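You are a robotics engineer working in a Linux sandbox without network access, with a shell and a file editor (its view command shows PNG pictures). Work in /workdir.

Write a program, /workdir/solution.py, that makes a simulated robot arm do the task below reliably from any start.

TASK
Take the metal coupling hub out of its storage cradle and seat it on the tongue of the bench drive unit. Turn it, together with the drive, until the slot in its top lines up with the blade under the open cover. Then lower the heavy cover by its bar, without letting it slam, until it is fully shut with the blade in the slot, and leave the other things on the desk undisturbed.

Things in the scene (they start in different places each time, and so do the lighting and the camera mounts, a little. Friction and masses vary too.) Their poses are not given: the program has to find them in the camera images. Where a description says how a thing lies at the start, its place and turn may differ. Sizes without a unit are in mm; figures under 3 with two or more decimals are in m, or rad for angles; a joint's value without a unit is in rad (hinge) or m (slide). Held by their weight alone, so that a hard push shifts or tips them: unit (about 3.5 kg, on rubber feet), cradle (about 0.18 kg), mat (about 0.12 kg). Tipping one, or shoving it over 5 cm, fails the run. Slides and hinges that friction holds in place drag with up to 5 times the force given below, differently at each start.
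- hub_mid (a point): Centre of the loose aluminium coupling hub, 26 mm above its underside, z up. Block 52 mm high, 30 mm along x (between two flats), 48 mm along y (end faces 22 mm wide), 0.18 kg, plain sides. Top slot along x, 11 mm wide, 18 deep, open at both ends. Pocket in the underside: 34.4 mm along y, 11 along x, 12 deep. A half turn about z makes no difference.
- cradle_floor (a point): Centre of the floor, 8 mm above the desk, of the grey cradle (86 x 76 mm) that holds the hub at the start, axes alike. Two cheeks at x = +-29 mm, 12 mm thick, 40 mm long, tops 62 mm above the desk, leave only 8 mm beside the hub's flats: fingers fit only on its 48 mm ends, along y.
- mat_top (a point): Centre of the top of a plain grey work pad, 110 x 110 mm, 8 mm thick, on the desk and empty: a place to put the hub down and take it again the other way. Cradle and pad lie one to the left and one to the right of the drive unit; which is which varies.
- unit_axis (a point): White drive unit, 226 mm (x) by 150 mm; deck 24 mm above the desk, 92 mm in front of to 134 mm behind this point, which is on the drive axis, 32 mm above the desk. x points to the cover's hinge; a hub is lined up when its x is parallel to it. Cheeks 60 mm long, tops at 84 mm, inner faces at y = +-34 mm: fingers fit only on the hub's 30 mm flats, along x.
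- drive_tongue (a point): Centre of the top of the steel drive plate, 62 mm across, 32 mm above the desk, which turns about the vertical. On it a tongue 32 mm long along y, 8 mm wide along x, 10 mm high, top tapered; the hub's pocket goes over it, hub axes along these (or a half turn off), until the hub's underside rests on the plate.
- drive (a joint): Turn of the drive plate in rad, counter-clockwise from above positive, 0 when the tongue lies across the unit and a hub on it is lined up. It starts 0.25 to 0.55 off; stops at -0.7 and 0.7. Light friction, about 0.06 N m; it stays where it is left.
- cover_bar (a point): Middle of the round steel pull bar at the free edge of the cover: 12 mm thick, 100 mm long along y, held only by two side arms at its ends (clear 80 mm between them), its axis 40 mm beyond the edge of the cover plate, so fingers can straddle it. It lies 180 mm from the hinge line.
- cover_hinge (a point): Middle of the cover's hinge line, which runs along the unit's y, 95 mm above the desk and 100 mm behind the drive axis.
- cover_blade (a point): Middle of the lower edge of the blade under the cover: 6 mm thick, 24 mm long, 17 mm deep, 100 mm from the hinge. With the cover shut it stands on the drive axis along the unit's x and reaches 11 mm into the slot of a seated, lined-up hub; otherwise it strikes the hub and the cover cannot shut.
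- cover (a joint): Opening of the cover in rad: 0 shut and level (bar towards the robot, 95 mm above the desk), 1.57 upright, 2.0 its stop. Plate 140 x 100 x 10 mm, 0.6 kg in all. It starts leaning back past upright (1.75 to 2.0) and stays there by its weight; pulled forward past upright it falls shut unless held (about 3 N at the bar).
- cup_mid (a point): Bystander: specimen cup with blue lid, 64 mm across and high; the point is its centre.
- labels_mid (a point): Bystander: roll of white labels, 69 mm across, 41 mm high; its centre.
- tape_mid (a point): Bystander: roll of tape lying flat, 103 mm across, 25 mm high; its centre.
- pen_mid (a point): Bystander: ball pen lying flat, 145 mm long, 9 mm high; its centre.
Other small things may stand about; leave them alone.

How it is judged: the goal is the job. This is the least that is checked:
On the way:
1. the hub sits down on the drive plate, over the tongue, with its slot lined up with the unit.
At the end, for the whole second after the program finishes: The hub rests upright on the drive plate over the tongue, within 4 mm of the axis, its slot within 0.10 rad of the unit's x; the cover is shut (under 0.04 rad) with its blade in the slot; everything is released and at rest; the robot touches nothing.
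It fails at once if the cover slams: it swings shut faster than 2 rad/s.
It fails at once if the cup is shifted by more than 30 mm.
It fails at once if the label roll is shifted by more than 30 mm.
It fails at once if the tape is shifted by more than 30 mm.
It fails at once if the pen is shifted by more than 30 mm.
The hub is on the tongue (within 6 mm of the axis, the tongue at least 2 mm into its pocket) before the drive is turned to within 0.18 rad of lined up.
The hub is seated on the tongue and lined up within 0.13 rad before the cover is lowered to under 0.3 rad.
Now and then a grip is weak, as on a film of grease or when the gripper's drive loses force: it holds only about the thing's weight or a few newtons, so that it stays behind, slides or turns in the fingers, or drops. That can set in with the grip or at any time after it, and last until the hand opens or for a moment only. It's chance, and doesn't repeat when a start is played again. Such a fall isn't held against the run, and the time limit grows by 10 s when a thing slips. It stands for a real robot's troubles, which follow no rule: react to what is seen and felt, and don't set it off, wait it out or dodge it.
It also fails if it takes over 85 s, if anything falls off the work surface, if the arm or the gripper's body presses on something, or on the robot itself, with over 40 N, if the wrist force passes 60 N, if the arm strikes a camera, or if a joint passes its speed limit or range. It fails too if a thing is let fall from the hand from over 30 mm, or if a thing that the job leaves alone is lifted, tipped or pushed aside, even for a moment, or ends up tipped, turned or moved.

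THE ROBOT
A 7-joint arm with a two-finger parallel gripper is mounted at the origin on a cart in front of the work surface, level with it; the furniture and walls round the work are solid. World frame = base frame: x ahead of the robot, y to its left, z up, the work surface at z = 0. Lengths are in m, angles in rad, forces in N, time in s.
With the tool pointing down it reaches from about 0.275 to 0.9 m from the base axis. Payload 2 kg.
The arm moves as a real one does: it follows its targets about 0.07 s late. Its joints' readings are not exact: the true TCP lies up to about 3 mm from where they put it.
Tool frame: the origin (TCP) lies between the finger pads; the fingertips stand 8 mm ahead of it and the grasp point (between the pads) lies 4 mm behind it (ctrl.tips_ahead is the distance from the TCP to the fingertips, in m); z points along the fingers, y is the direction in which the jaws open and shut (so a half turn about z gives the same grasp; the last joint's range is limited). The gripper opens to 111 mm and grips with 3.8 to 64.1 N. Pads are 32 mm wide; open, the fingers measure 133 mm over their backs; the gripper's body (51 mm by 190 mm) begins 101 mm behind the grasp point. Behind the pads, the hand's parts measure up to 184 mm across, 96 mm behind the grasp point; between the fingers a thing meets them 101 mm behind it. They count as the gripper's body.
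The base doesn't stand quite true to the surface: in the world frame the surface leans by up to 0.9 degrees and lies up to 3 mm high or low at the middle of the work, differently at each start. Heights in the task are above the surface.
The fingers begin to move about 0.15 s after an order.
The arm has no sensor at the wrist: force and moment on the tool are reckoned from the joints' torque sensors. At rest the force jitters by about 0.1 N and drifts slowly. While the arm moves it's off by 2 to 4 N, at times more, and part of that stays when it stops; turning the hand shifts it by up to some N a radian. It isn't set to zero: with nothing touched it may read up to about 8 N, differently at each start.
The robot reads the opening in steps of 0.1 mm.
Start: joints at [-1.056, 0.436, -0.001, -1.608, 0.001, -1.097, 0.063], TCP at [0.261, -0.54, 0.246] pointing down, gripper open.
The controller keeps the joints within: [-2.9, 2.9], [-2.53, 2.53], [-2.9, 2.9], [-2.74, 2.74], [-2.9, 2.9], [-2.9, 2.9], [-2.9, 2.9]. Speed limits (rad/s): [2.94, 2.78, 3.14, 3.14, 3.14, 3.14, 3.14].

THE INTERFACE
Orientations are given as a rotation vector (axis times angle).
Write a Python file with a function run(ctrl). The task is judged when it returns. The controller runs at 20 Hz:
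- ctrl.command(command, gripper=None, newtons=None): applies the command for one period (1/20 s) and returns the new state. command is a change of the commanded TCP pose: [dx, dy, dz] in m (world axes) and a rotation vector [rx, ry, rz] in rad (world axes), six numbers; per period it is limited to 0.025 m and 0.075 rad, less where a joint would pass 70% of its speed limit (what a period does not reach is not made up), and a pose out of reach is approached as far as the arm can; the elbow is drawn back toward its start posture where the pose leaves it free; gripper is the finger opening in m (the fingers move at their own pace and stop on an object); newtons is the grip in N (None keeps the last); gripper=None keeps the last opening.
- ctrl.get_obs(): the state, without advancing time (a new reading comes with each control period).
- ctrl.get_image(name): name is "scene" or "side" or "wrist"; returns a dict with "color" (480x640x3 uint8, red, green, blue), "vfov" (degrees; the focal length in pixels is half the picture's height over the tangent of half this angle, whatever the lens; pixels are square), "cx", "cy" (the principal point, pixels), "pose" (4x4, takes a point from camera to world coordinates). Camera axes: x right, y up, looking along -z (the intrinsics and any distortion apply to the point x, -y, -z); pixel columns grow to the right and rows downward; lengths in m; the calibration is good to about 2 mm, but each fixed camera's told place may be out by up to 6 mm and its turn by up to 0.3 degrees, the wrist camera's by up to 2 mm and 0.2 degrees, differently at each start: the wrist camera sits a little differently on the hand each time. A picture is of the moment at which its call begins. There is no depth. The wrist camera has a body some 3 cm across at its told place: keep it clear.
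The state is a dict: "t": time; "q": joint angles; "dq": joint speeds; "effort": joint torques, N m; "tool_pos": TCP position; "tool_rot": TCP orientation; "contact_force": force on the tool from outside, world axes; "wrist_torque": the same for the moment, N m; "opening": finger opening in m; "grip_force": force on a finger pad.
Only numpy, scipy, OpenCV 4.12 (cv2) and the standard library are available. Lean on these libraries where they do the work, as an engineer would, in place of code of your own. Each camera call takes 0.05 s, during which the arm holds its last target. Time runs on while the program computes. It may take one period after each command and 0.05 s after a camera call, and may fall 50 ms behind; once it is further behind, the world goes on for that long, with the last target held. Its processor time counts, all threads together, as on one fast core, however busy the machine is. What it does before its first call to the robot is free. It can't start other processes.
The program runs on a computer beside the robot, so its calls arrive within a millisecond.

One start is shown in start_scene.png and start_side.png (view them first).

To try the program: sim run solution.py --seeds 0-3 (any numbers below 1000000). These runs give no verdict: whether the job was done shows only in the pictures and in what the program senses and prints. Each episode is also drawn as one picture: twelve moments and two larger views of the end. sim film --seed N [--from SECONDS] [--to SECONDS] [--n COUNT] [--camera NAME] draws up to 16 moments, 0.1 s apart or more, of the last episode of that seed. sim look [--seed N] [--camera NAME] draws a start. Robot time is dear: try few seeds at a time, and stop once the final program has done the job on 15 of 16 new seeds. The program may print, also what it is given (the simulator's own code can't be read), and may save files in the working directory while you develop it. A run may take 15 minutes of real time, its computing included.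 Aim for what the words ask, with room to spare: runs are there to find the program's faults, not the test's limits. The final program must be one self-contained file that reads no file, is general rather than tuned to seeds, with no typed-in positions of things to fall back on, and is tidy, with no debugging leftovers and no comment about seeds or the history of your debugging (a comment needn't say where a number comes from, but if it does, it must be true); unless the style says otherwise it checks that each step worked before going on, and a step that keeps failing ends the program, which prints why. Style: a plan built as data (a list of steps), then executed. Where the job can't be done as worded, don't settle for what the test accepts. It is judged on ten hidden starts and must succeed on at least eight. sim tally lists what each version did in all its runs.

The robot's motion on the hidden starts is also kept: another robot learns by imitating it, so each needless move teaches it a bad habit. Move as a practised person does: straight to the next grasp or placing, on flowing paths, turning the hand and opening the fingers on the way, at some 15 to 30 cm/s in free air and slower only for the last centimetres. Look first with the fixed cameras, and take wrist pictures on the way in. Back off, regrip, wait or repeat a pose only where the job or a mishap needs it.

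View /workdir/start_scene.png

View /workdir/start_side.png

```bash
cd /workdir; ls -la; sim --help; sim run --help; sim look --help; sim film --help; nproc; python3 -V; python3 -c "import cv2, scipy, numpy; print(cv2.__version__, scipy.__version__, numpy.__version__)"
```

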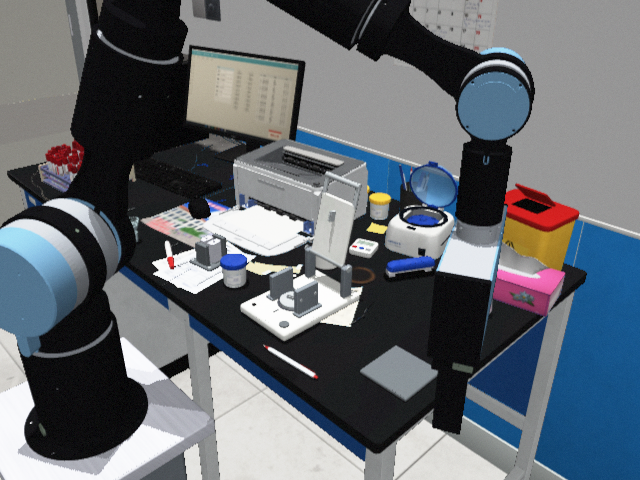

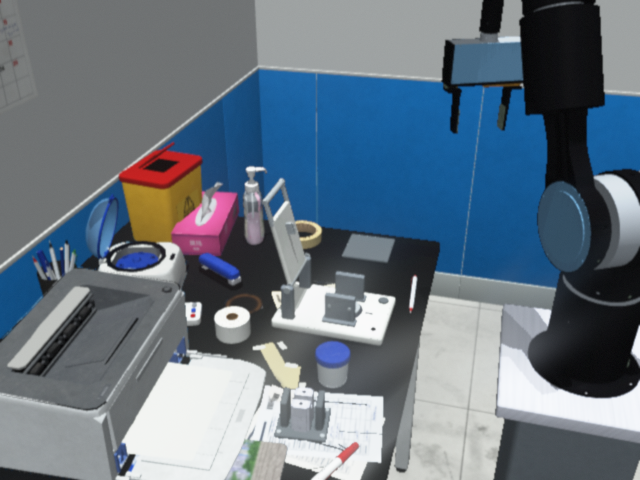

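```text
total 896
drwxr-xr-x  3 agent agent   4096 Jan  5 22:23 .
drwxr-xr-x 23 root  root    4096 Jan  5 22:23 ..
drwxr-xr-x  2 agent agent   4096 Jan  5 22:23 pics
-rw-r--r--  1 agent agent 522674 Jan  1  1970 start_scene.png
-rw-r--r--  1 agent agent 377466 Jan  1  1970 start_side.png
usage: sim [-h] {run,look,film,tally} ...

positional arguments:
  {run,look,film,tally}

options:
  -h, --help            show this help message and exit
usage: sim run [-h] [--seeds SEEDS] [--film] program

positional arguments:
  program

options:
  -h, --help     show this help message and exit
  --seeds SEEDS
  --film
usage: sim look [-h] [--seed SEED] [--camera CAMERA]

options:
  -h, --help       show this help message and exit
  --seed SEED
  --camera CAMERA
usage: sim film [-h] [--seed SEED] [--from START] [--to STOP] [--n N]
                [--camera CAMERA]

options:
  -h, --help       show this help message and exit
  --seed SEED
  --from START
  --to STOP
  --n N
  --camera CAMERA
4
Python 3.13.15
4.12.0 1.16.1 2.3.5
```

```bash
cd /workdir; sim look --seed 1; sim look --seed 1 --camera wrist; sim look --seed 2 --camera side; ls pics; sim tally; pip list 2>/dev/null
```

```text
picture: /workdir/pics/look_1.png
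picture: /workdir/pics/look_2.png
picture: /workdir/pics/look_3.png
look_1.png
look_2.png
look_3.png
no runs yet
```

View /workdir/pics/look_1.png

View /workdir/pics/look_2.png

View /workdir/pics/look_3.png

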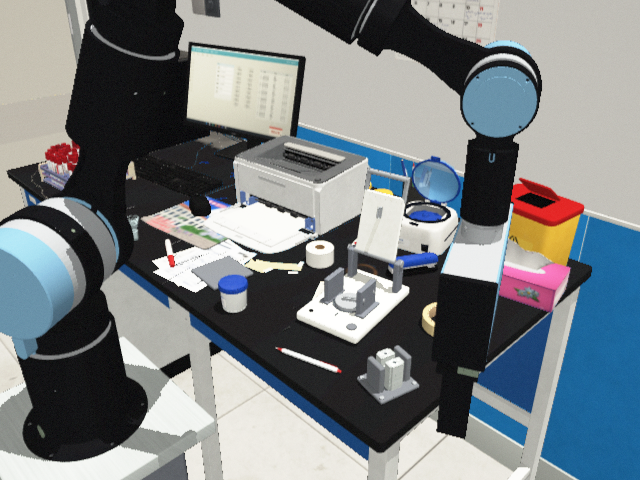

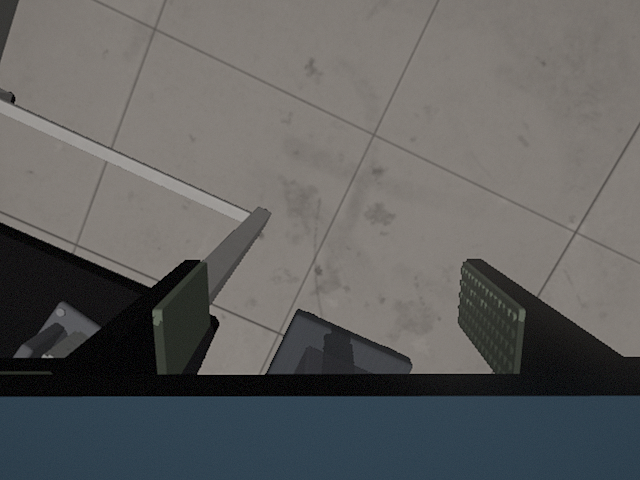

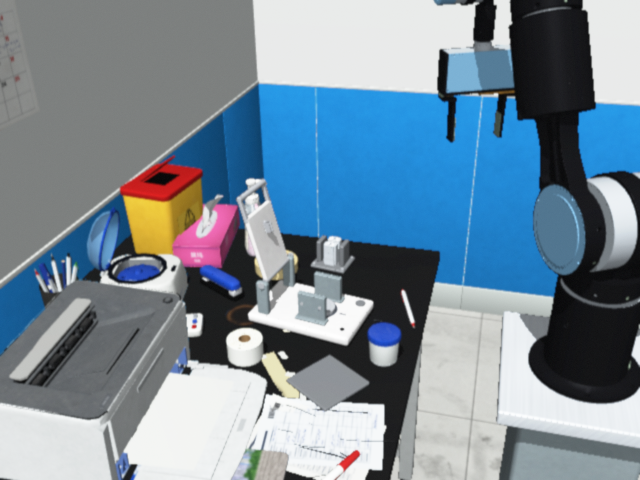

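```bash
cd /workdir; mkdir -p dev data; cat > dev/cap0.py <<'E'
import pickle, os, glob, numpy as np
def run(ctrl):
    d={n:ctrl.get_image(n) for n in ("scene","side","wrist")}
    d['obs']=ctrl.get_obs()
    k=int(abs(d['scene']['pose'][0,3])*1e7)%1000000
    pickle.dump(d,open(f'/workdir/data/start_{k}.pkl','wb'))
    print('key',k)
    np.set_printoptions(precision=4,suppress=True)
    if len(glob.glob('/workdir/data/start_*'))<3:
        print(d['obs'], ctrl.tips_ahead, [a for a in dir(ctrl) if not a.startswith('_')])
        for n in ("scene","side","wrist"):
            print(n,{k:v for k,v in d[n].items() if k!='color'})
E
time sim run dev/cap0.py --seeds 0-7; ls data pics
```

```text
seed 0: ran (1.45 s)
  peaks (forces smoothed over 0.04 s; joint_speed as a share of its limit): {'wrist_N': 0.02, 'joint_speed': 0.0}
  printed:
    key 473032
seed 1: ran (1.45 s)
  peaks (forces smoothed over 0.04 s; joint_speed as a share of its limit): {'wrist_N': 0.02, 'joint_speed': 0.0}
  printed:
    key 222972
    {'t': 0.15, 'q': array([-1.0556,  0.437 , -0.0011, -1.6082,  0.0007, -1.0971,  0.063 ]), 'dq': array([-0.0005,  0.0002, -0.0004, -0.0008, -0.    ,  0.0002, -0.0001]), 'effort': array([  1.3508, -40.1294,  -1.4244,  14.7073,  -0.4666,  -0.4089,
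            -0.0382]), 'tool_pos': array([ 0.2615, -0.54  ,  0.2461]), 'tool_rot': array([-2.6614,  1.6685,  0.0009]), 'contact_force': array([ 0.1356, -3.7176, -1.3012]), 'wrist_torque': array([ 0.0116,  0.0102, -0.0423]), 'grip_force': 0.0, 'opening': 0.11114199999999999} 0.008 ['MotionError', 'command', 'get_image', 'get_obs', 'tips_ahead']
    scene {'vfov': 44.73334673263065, 'cx': 317.61140996911325, 'cy': 228.1003810912869, 'pose': array([[ 0.7184,  0.3242, -0.6155, -0.2223],
           [-0.6955,  0.3197, -0.6435, -0.8057],
           [-0.0118,  0.8903,  0.4552,  0.7311],
           [ 0.    ,  0.    ,  0.    ,  1.    ]])}
    side {'vfov': 39.12159397379143, 'cx': 314.51054913967323, 'cy': 244.20049761281115, 'pose': array([[-0.9683,  0.1266, -0.2154,  0.2129],
           [-0.2498, -0.4713,  0.8459,  1.102 ],
           [ 0.0056,  0.8728,  0.488 ,  0.8251],
           [ 0.    ,  0.    ,  0.    ,  1.    ]])}
    wrist {'vfov': 54.93397977904959, 'cx': 320.0859858959504, 'cy': 239.09046586475952, 'pose': array([[-0.9001,  0.4258,  0.0921,  0.2972],
           [-0.4356, -0.8799, -0.1898, -0.5964],
           [ 0.0002, -0.211 ,  0.9775,  0.4344],
           [ 0.    ,  0.    ,  0.    ,  1.    ]])}
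seed 2: ran (1.45 s)
  peaks (forces smoothed over 0.04 s; joint_speed as a share of its limit): {'wrist_N': 0.02, 'joint_speed': 0.0}
  printed:
    key 540612
    {'t': 0.15, 'q': array([-1.0556,  0.4363, -0.0011, -1.609 ,  0.0007, -1.0971,  0.063 ]), 'dq': array([ 0.0005, -0.0002,  0.0006,  0.    , -0.0004,  0.0002,  0.0008]), 'effort': array([ -0.1203, -47.086 ,  -2.3993,  15.4225,  -1.1507,  -0.0825,
             0.0476]), 'tool_pos': array([ 0.2613, -0.5396,  0.2462]), 'tool_rot': array([-2.6613,  1.6684,  0.0011]), 'contact_force': array([-0.2098, -0.6977, -4.3915]), 'wrist_torque': array([ 0.1471, -0.3312,  0.0406]), 'grip_force': 0.0, 'opening': 0.11114199999999999} 0.008 ['MotionError', 'command', 'get_image', 'get_obs', 'tips_ahead']
    scene {'vfov': 44.73334673263065, 'cx': 317.61140996911325, 'cy': 228.1003810912869, 'pose': array([[ 0.7216,  0.3096, -0.6192, -0.2541],
           [-0.6923,  0.3199, -0.6468, -0.8325],
           [-0.0022,  0.8954,  0.4452,  0.7163],
           [ 0.    ,  0.    ,  0.    ,  1.    ]])}
    side {'vfov': 39.12159397379143, 'cx': 314.51054913967323, 'cy': 244.20049761281115, 'pose': array([[-0.9631,  0.108 , -0.2464,  0.2056],
           [-0.2676, -0.4798,  0.8356,  1.0877],
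           [-0.0279,  0.8707,  0.491 ,  0.8277],
           [ 0.    ,  0.    ,  0.    ,  1.    ]])}
    wrist {'vfov': 54.93397977904959, 'cx': 320.0859858959504, 'cy': 239.09046586475952, 'pose': array([[-0.9001,  0.4258,  0.0922,  0.297 ],
           [-0.4356, -0.8798, -0.19  , -0.5961],
           [ 0.0002, -0.2111,  0.9775,  0.4345],
           [ 0.    ,  0.    ,  0.    ,  1.    ]])}
seed 3: ran (1.45 s)
  peaks (forces smoothed over 0.04 s; joint_speed as a share of its limit): {'wrist_N': 0.02, 'joint_speed': 0.0}
  printed:
    key 533580
seed 4: ran (1.45 s)
  peaks (forces smoothed over 0.04 s; joint_speed as a share of its limit): {'wrist_N': 0.02, 'joint_speed': 0.0}
  printed:
    key 295011
seed 5: ran (1.45 s)
  peaks (forces smoothed over 0.04 s; joint_speed as a share of its limit): {'wrist_N': 0.02, 'joint_speed': 0.0}
  printed:
    key 403912
seed 6: ran (1.45 s)
  peaks (forces smoothed over 0.04 s; joint_speed as a share of its limit): {'wrist_N': 0.02, 'joint_speed': 0.0}
  printed:
    key 217526
seed 7: ran (1.45 s)
  peaks (forces smoothed over 0.04 s; joint_speed as a share of its limit): {'wrist_N': 0.03, 'joint_speed': 0.0}
  printed:
    key 664048
8 run
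data:
start_217526.pkl
start_222972.pkl
start_295011.pkl
start_403912.pkl
start_473032.pkl
start_533580.pkl
start_540612.pkl
start_664048.pkl

pics:
look_1.png
look_2.png
look_3.png

real	0m7.154s
user	0m0.020s
sys	0m0.004s
```

```bash
cd /workdir; i=0; for k in 473032 222972 540612 533580 295011 403912 217526 664048; do mv data/start_$k.pkl data/s$i.pkl; i=$((i+1)); done
cat > dev/v1.py <<'E'
import pickle,cv2,numpy as np
for n,box in (('scene',(130,150,470,430)),('side',(190,160,470,470))):
    T=[]
    for s in range(8):
        d=pickle.load(open(f'data/s{s}.pkl','rb'))
        im=d[n]['color'][box[1]:box[3],box[0]:box[2],::-1]
        T.append(cv2.resize(im,None,fx=1.5,fy=1.5,interpolation=cv2.INTER_CUBIC))
    cv2.imwrite(f'pics/m_{n}.png',np.vstack([np.hstack(T[:4]),np.hstack(T[4:])]))
E
python3 dev/v1.py
```

View /workdir/pics/m_scene.png

View /workdir/pics/m_side.png

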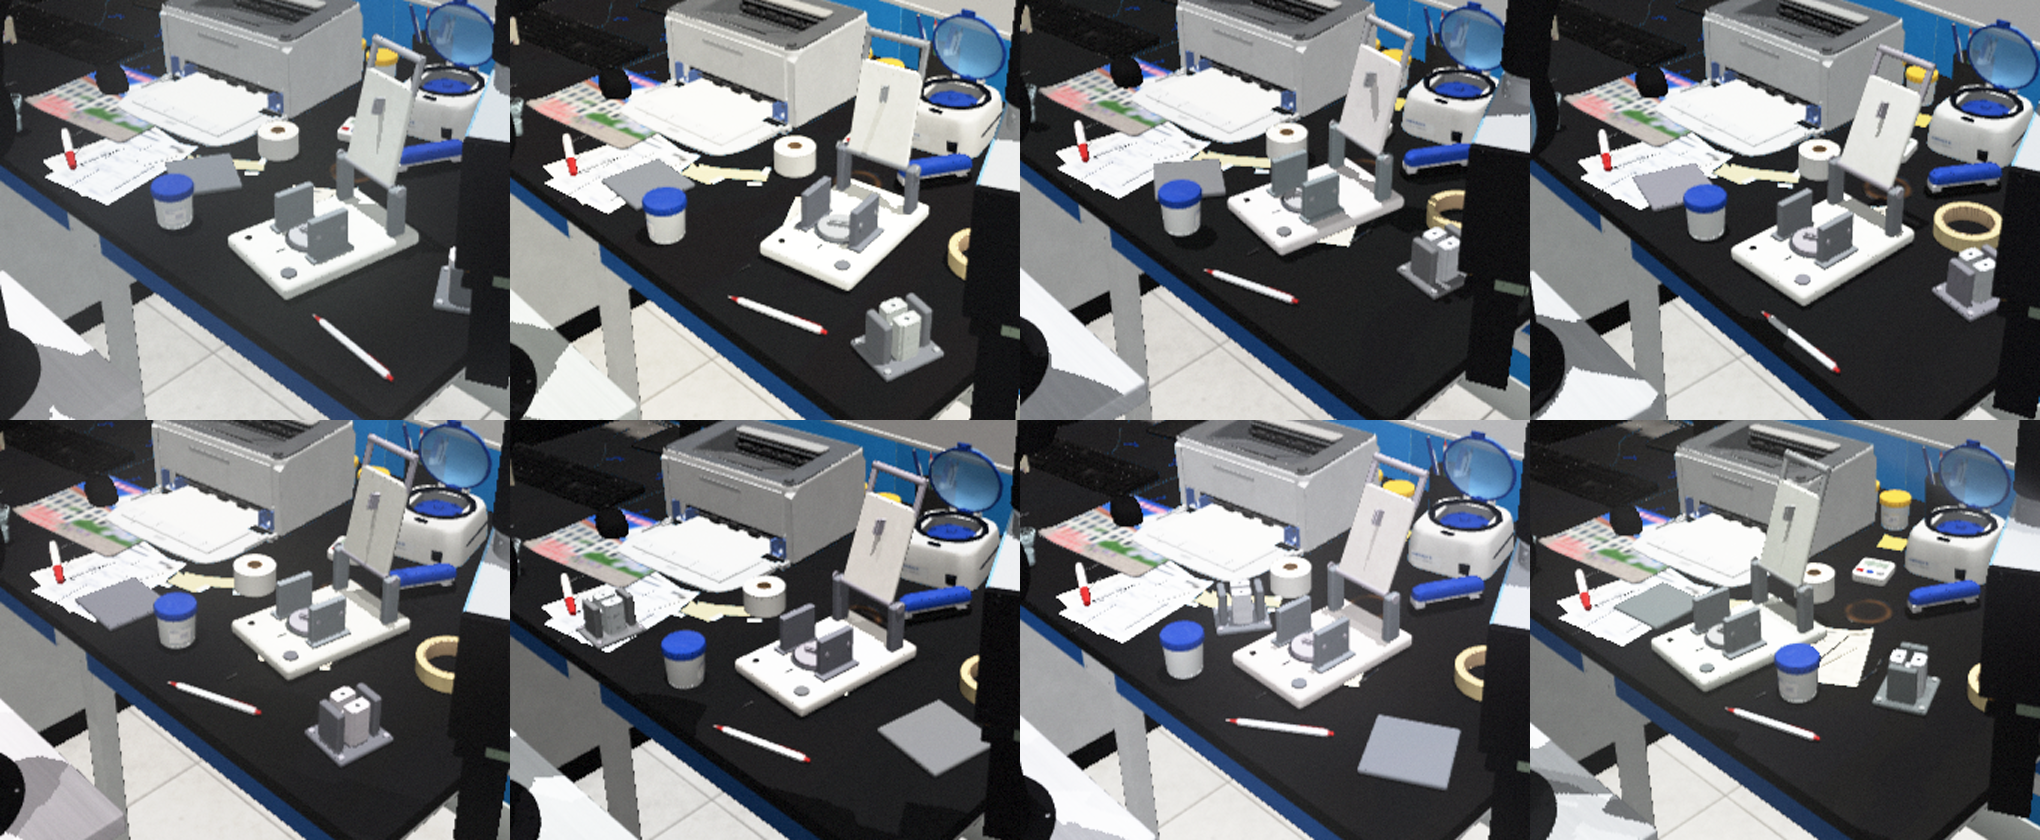

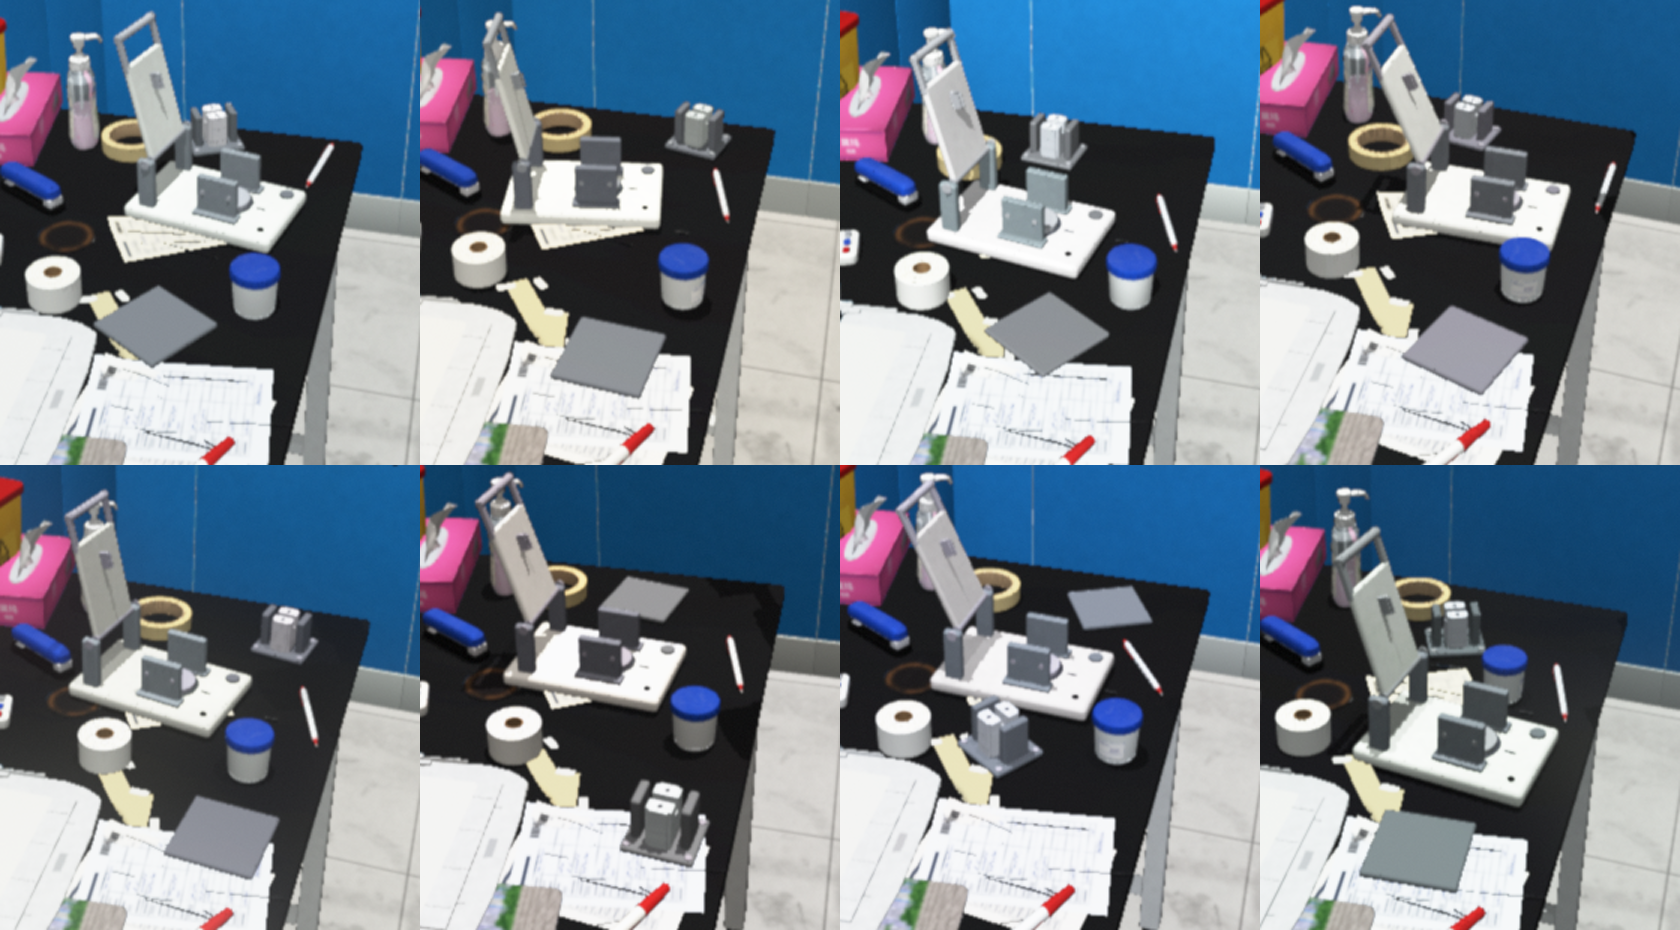

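```bash
cd /workdir; cat > dev/u.py <<'E'
import pickle,cv2,numpy as np
np.set_printoptions(precision=4,suppress=True,linewidth=160)
def proj(im,P):
    T=im['pose'];f=240/np.tan(np.radians(im['vfov'])/2)
    c=(P-T[:3,3])@T[:3,:3]
    return np.stack([im['cx']+f*c[...,0]/-c[...,2],im['cy']+f*c[...,1]/c[...,2]],-1)
def back(im,u,v,z):
    T=im['pose'];f=240/np.tan(np.radians(im['vfov'])/2)
    d=T[:3,:3]@np.array([(u-im['cx'])/f,-(v-im['cy'])/f,-1]);return T[:3,3]+d*(z-T[2,3])/d[2]
def ortho(im,z,x0=.25,x1=.85,y0=-.5,y1=.5,r=.001,grid=True):
    X,Y=np.meshgrid(np.arange(x1,x0,-r),np.arange(y1,y0,-r),indexing='ij')
    uv=proj(im,np.stack([X,Y,0*X+z],-1)).astype(np.float32)
    o=cv2.remap(im['color'][...,::-1].copy(),uv[...,0],uv[...,1],cv2.INTER_CUBIC)
    if grid:
        for x in np.arange(.3,x1,.1):
            v=int(round((x1-x)/r));cv2.line(o,(0,v),(o.shape[1],v),(0,255,0),1);cv2.putText(o,f'{x:.1f}',(0,v),0,.4,(0,255,255))
        for y in np.arange(-.4,y1,.1):
            v=int(round((y1-y)/r));cv2.line(o,(v,0),(v,o.shape[0]),(0,255,0),1);cv2.putText(o,f'{y:.1f}',(v,12),0,.4,(0,255,255))
    return o
def load(p): return pickle.load(open(p,'rb'))
E
cat > dev/v2.py <<'E'
from u import *
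R=[]
for s in (1,5):
    d=load(f'data/s{s}.pkl')
    R.append(np.hstack([ortho(d[n],.008) for n in('scene','side')]))
cv2.imwrite('pics/o.png',np.vstack(R))
E
python3 dev/v2.py
```

View /workdir/pics/o.png

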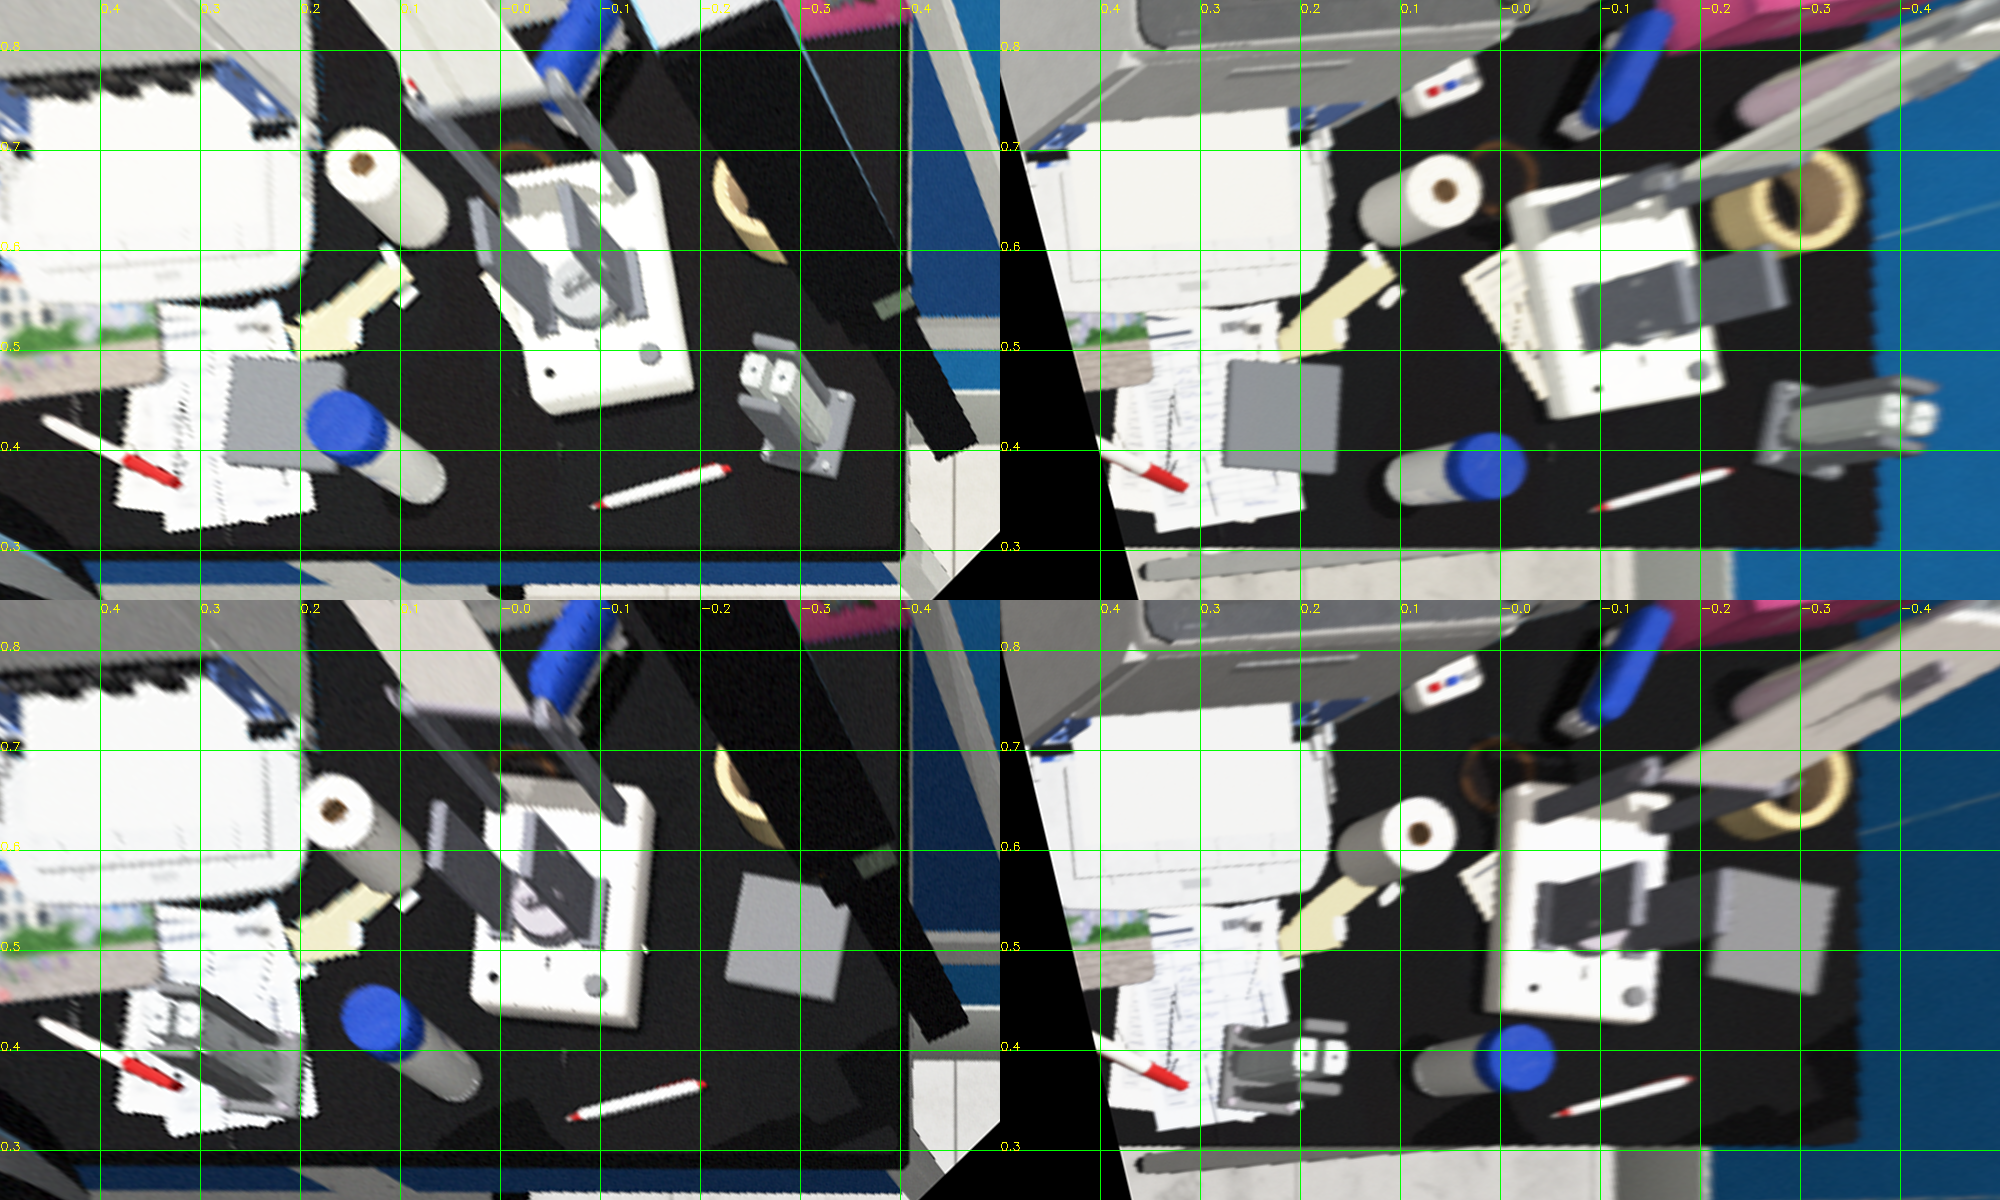

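```bash
cd /workdir; cat > dev/survey.py <<'E'
import pickle, numpy as np
from scipy.spatial.transform import Rotation as Rot
def down(psi,tilt=0,head=0):
    return Rot.from_rotvec(-tilt*np.array([-np.sin(head),np.cos(head),0]))*Rot.from_euler('z',psi)*Rot.from_euler('x',np.pi)
def run(ctrl):
    o=ctrl.get_obs(); S={'p':o['tool_pos'].copy(),'R':Rot.from_rotvec(o['tool_rot'])}
    log=[];ims=[]
    def go(p,R,g=None,shots=(),v=.25):
        p=np.array(p);p0,R0=S['p'].copy(),S['R'];rv=(R*R0.inv()).as_rotvec()
        n=int(max(np.linalg.norm(p-p0)/v,np.linalg.norm(rv)/.8,.5)*20)+1
        for i in range(1,n+5):
            s=min(i/n,1);s=s*s*(3-2*s)
            pn=p0+s*(p-p0);Rn=Rot.from_rotvec(rv*s)*R0
            o=ctrl.command(np.r_[pn-S['p'],(Rn*S['R'].inv()).as_rotvec()],g)
            S['p'],S['R']=pn,Rn;o=dict(o);o['cp']=pn;o['cR']=Rn.as_rotvec();log.append(o)
            if i in shots: snap()
    def snap(n='wrist'):
        ob=ctrl.get_obs();im=ctrl.get_image(n);im['obs']=ob;im['name']=n;ims.append(im)
    go([.425,-.305,.2],down(-.2));snap()
    go([.425,-.305,.10],down(-.2));snap()
    go([.36,-.305,.10],down(-.2));snap()
    go([.425,-.25,.11],down(-1.7));snap()
    go([.50,-.105,.18],down(.2));snap()
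    go([.52,-.105,.11],down(.2));snap()
    go([.51,-.105,.12],down(-1.37));snap();snap('side');snap('scene')
    go([.51,-.105,.33],down(-1.37),.05);snap()
    go([.69,-.075,.33],down(-1.37));snap();snap('side');snap('scene')
    go([.46,-.12,.25],down(-1.37,.3,.2),.03);snap()
    go([.46,-.12,.15],down(-1.37,.45,.2),.012);snap();snap('side');snap('scene')
    go([.435,.22,.15],down(0),.048,shots=(20,));snap()
    pickle.dump((log,ims),open('/workdir/data/survey1.pkl','wb'))
E
sim run dev/survey.py --seeds 1; cat > dev/v3.py <<'E'
from u import *
log,ims=load('data/survey1.pkl')
W=[i['color'][...,::-1] for i in ims if i['name']=='wrist']
cv2.imwrite('pics/w1.png',np.vstack([np.hstack(W[0:3]),np.hstack(W[3:6]),np.hstack(W[6:9])]))
F=[i['color'][...,::-1] for i in ims if i['name']!='wrist']
cv2.imwrite('pics/w2.png',np.vstack([np.hstack(W[10:13]),np.hstack(F[0::2]),np.hstack(F[1::2])]))
E
python3 dev/v3.py
```

View /workdir/pics/w1.png

View /workdir/pics/w2.png

```text
seed 1: ran (18.75 s)
  peaks (forces smoothed over 0.04 s; joint_speed as a share of its limit): {'wrist_N': 2.45, 'joint_speed': 0.57}
seed 1 drawn, picture: /workdir/pics/film_9_1.png
1 run
```

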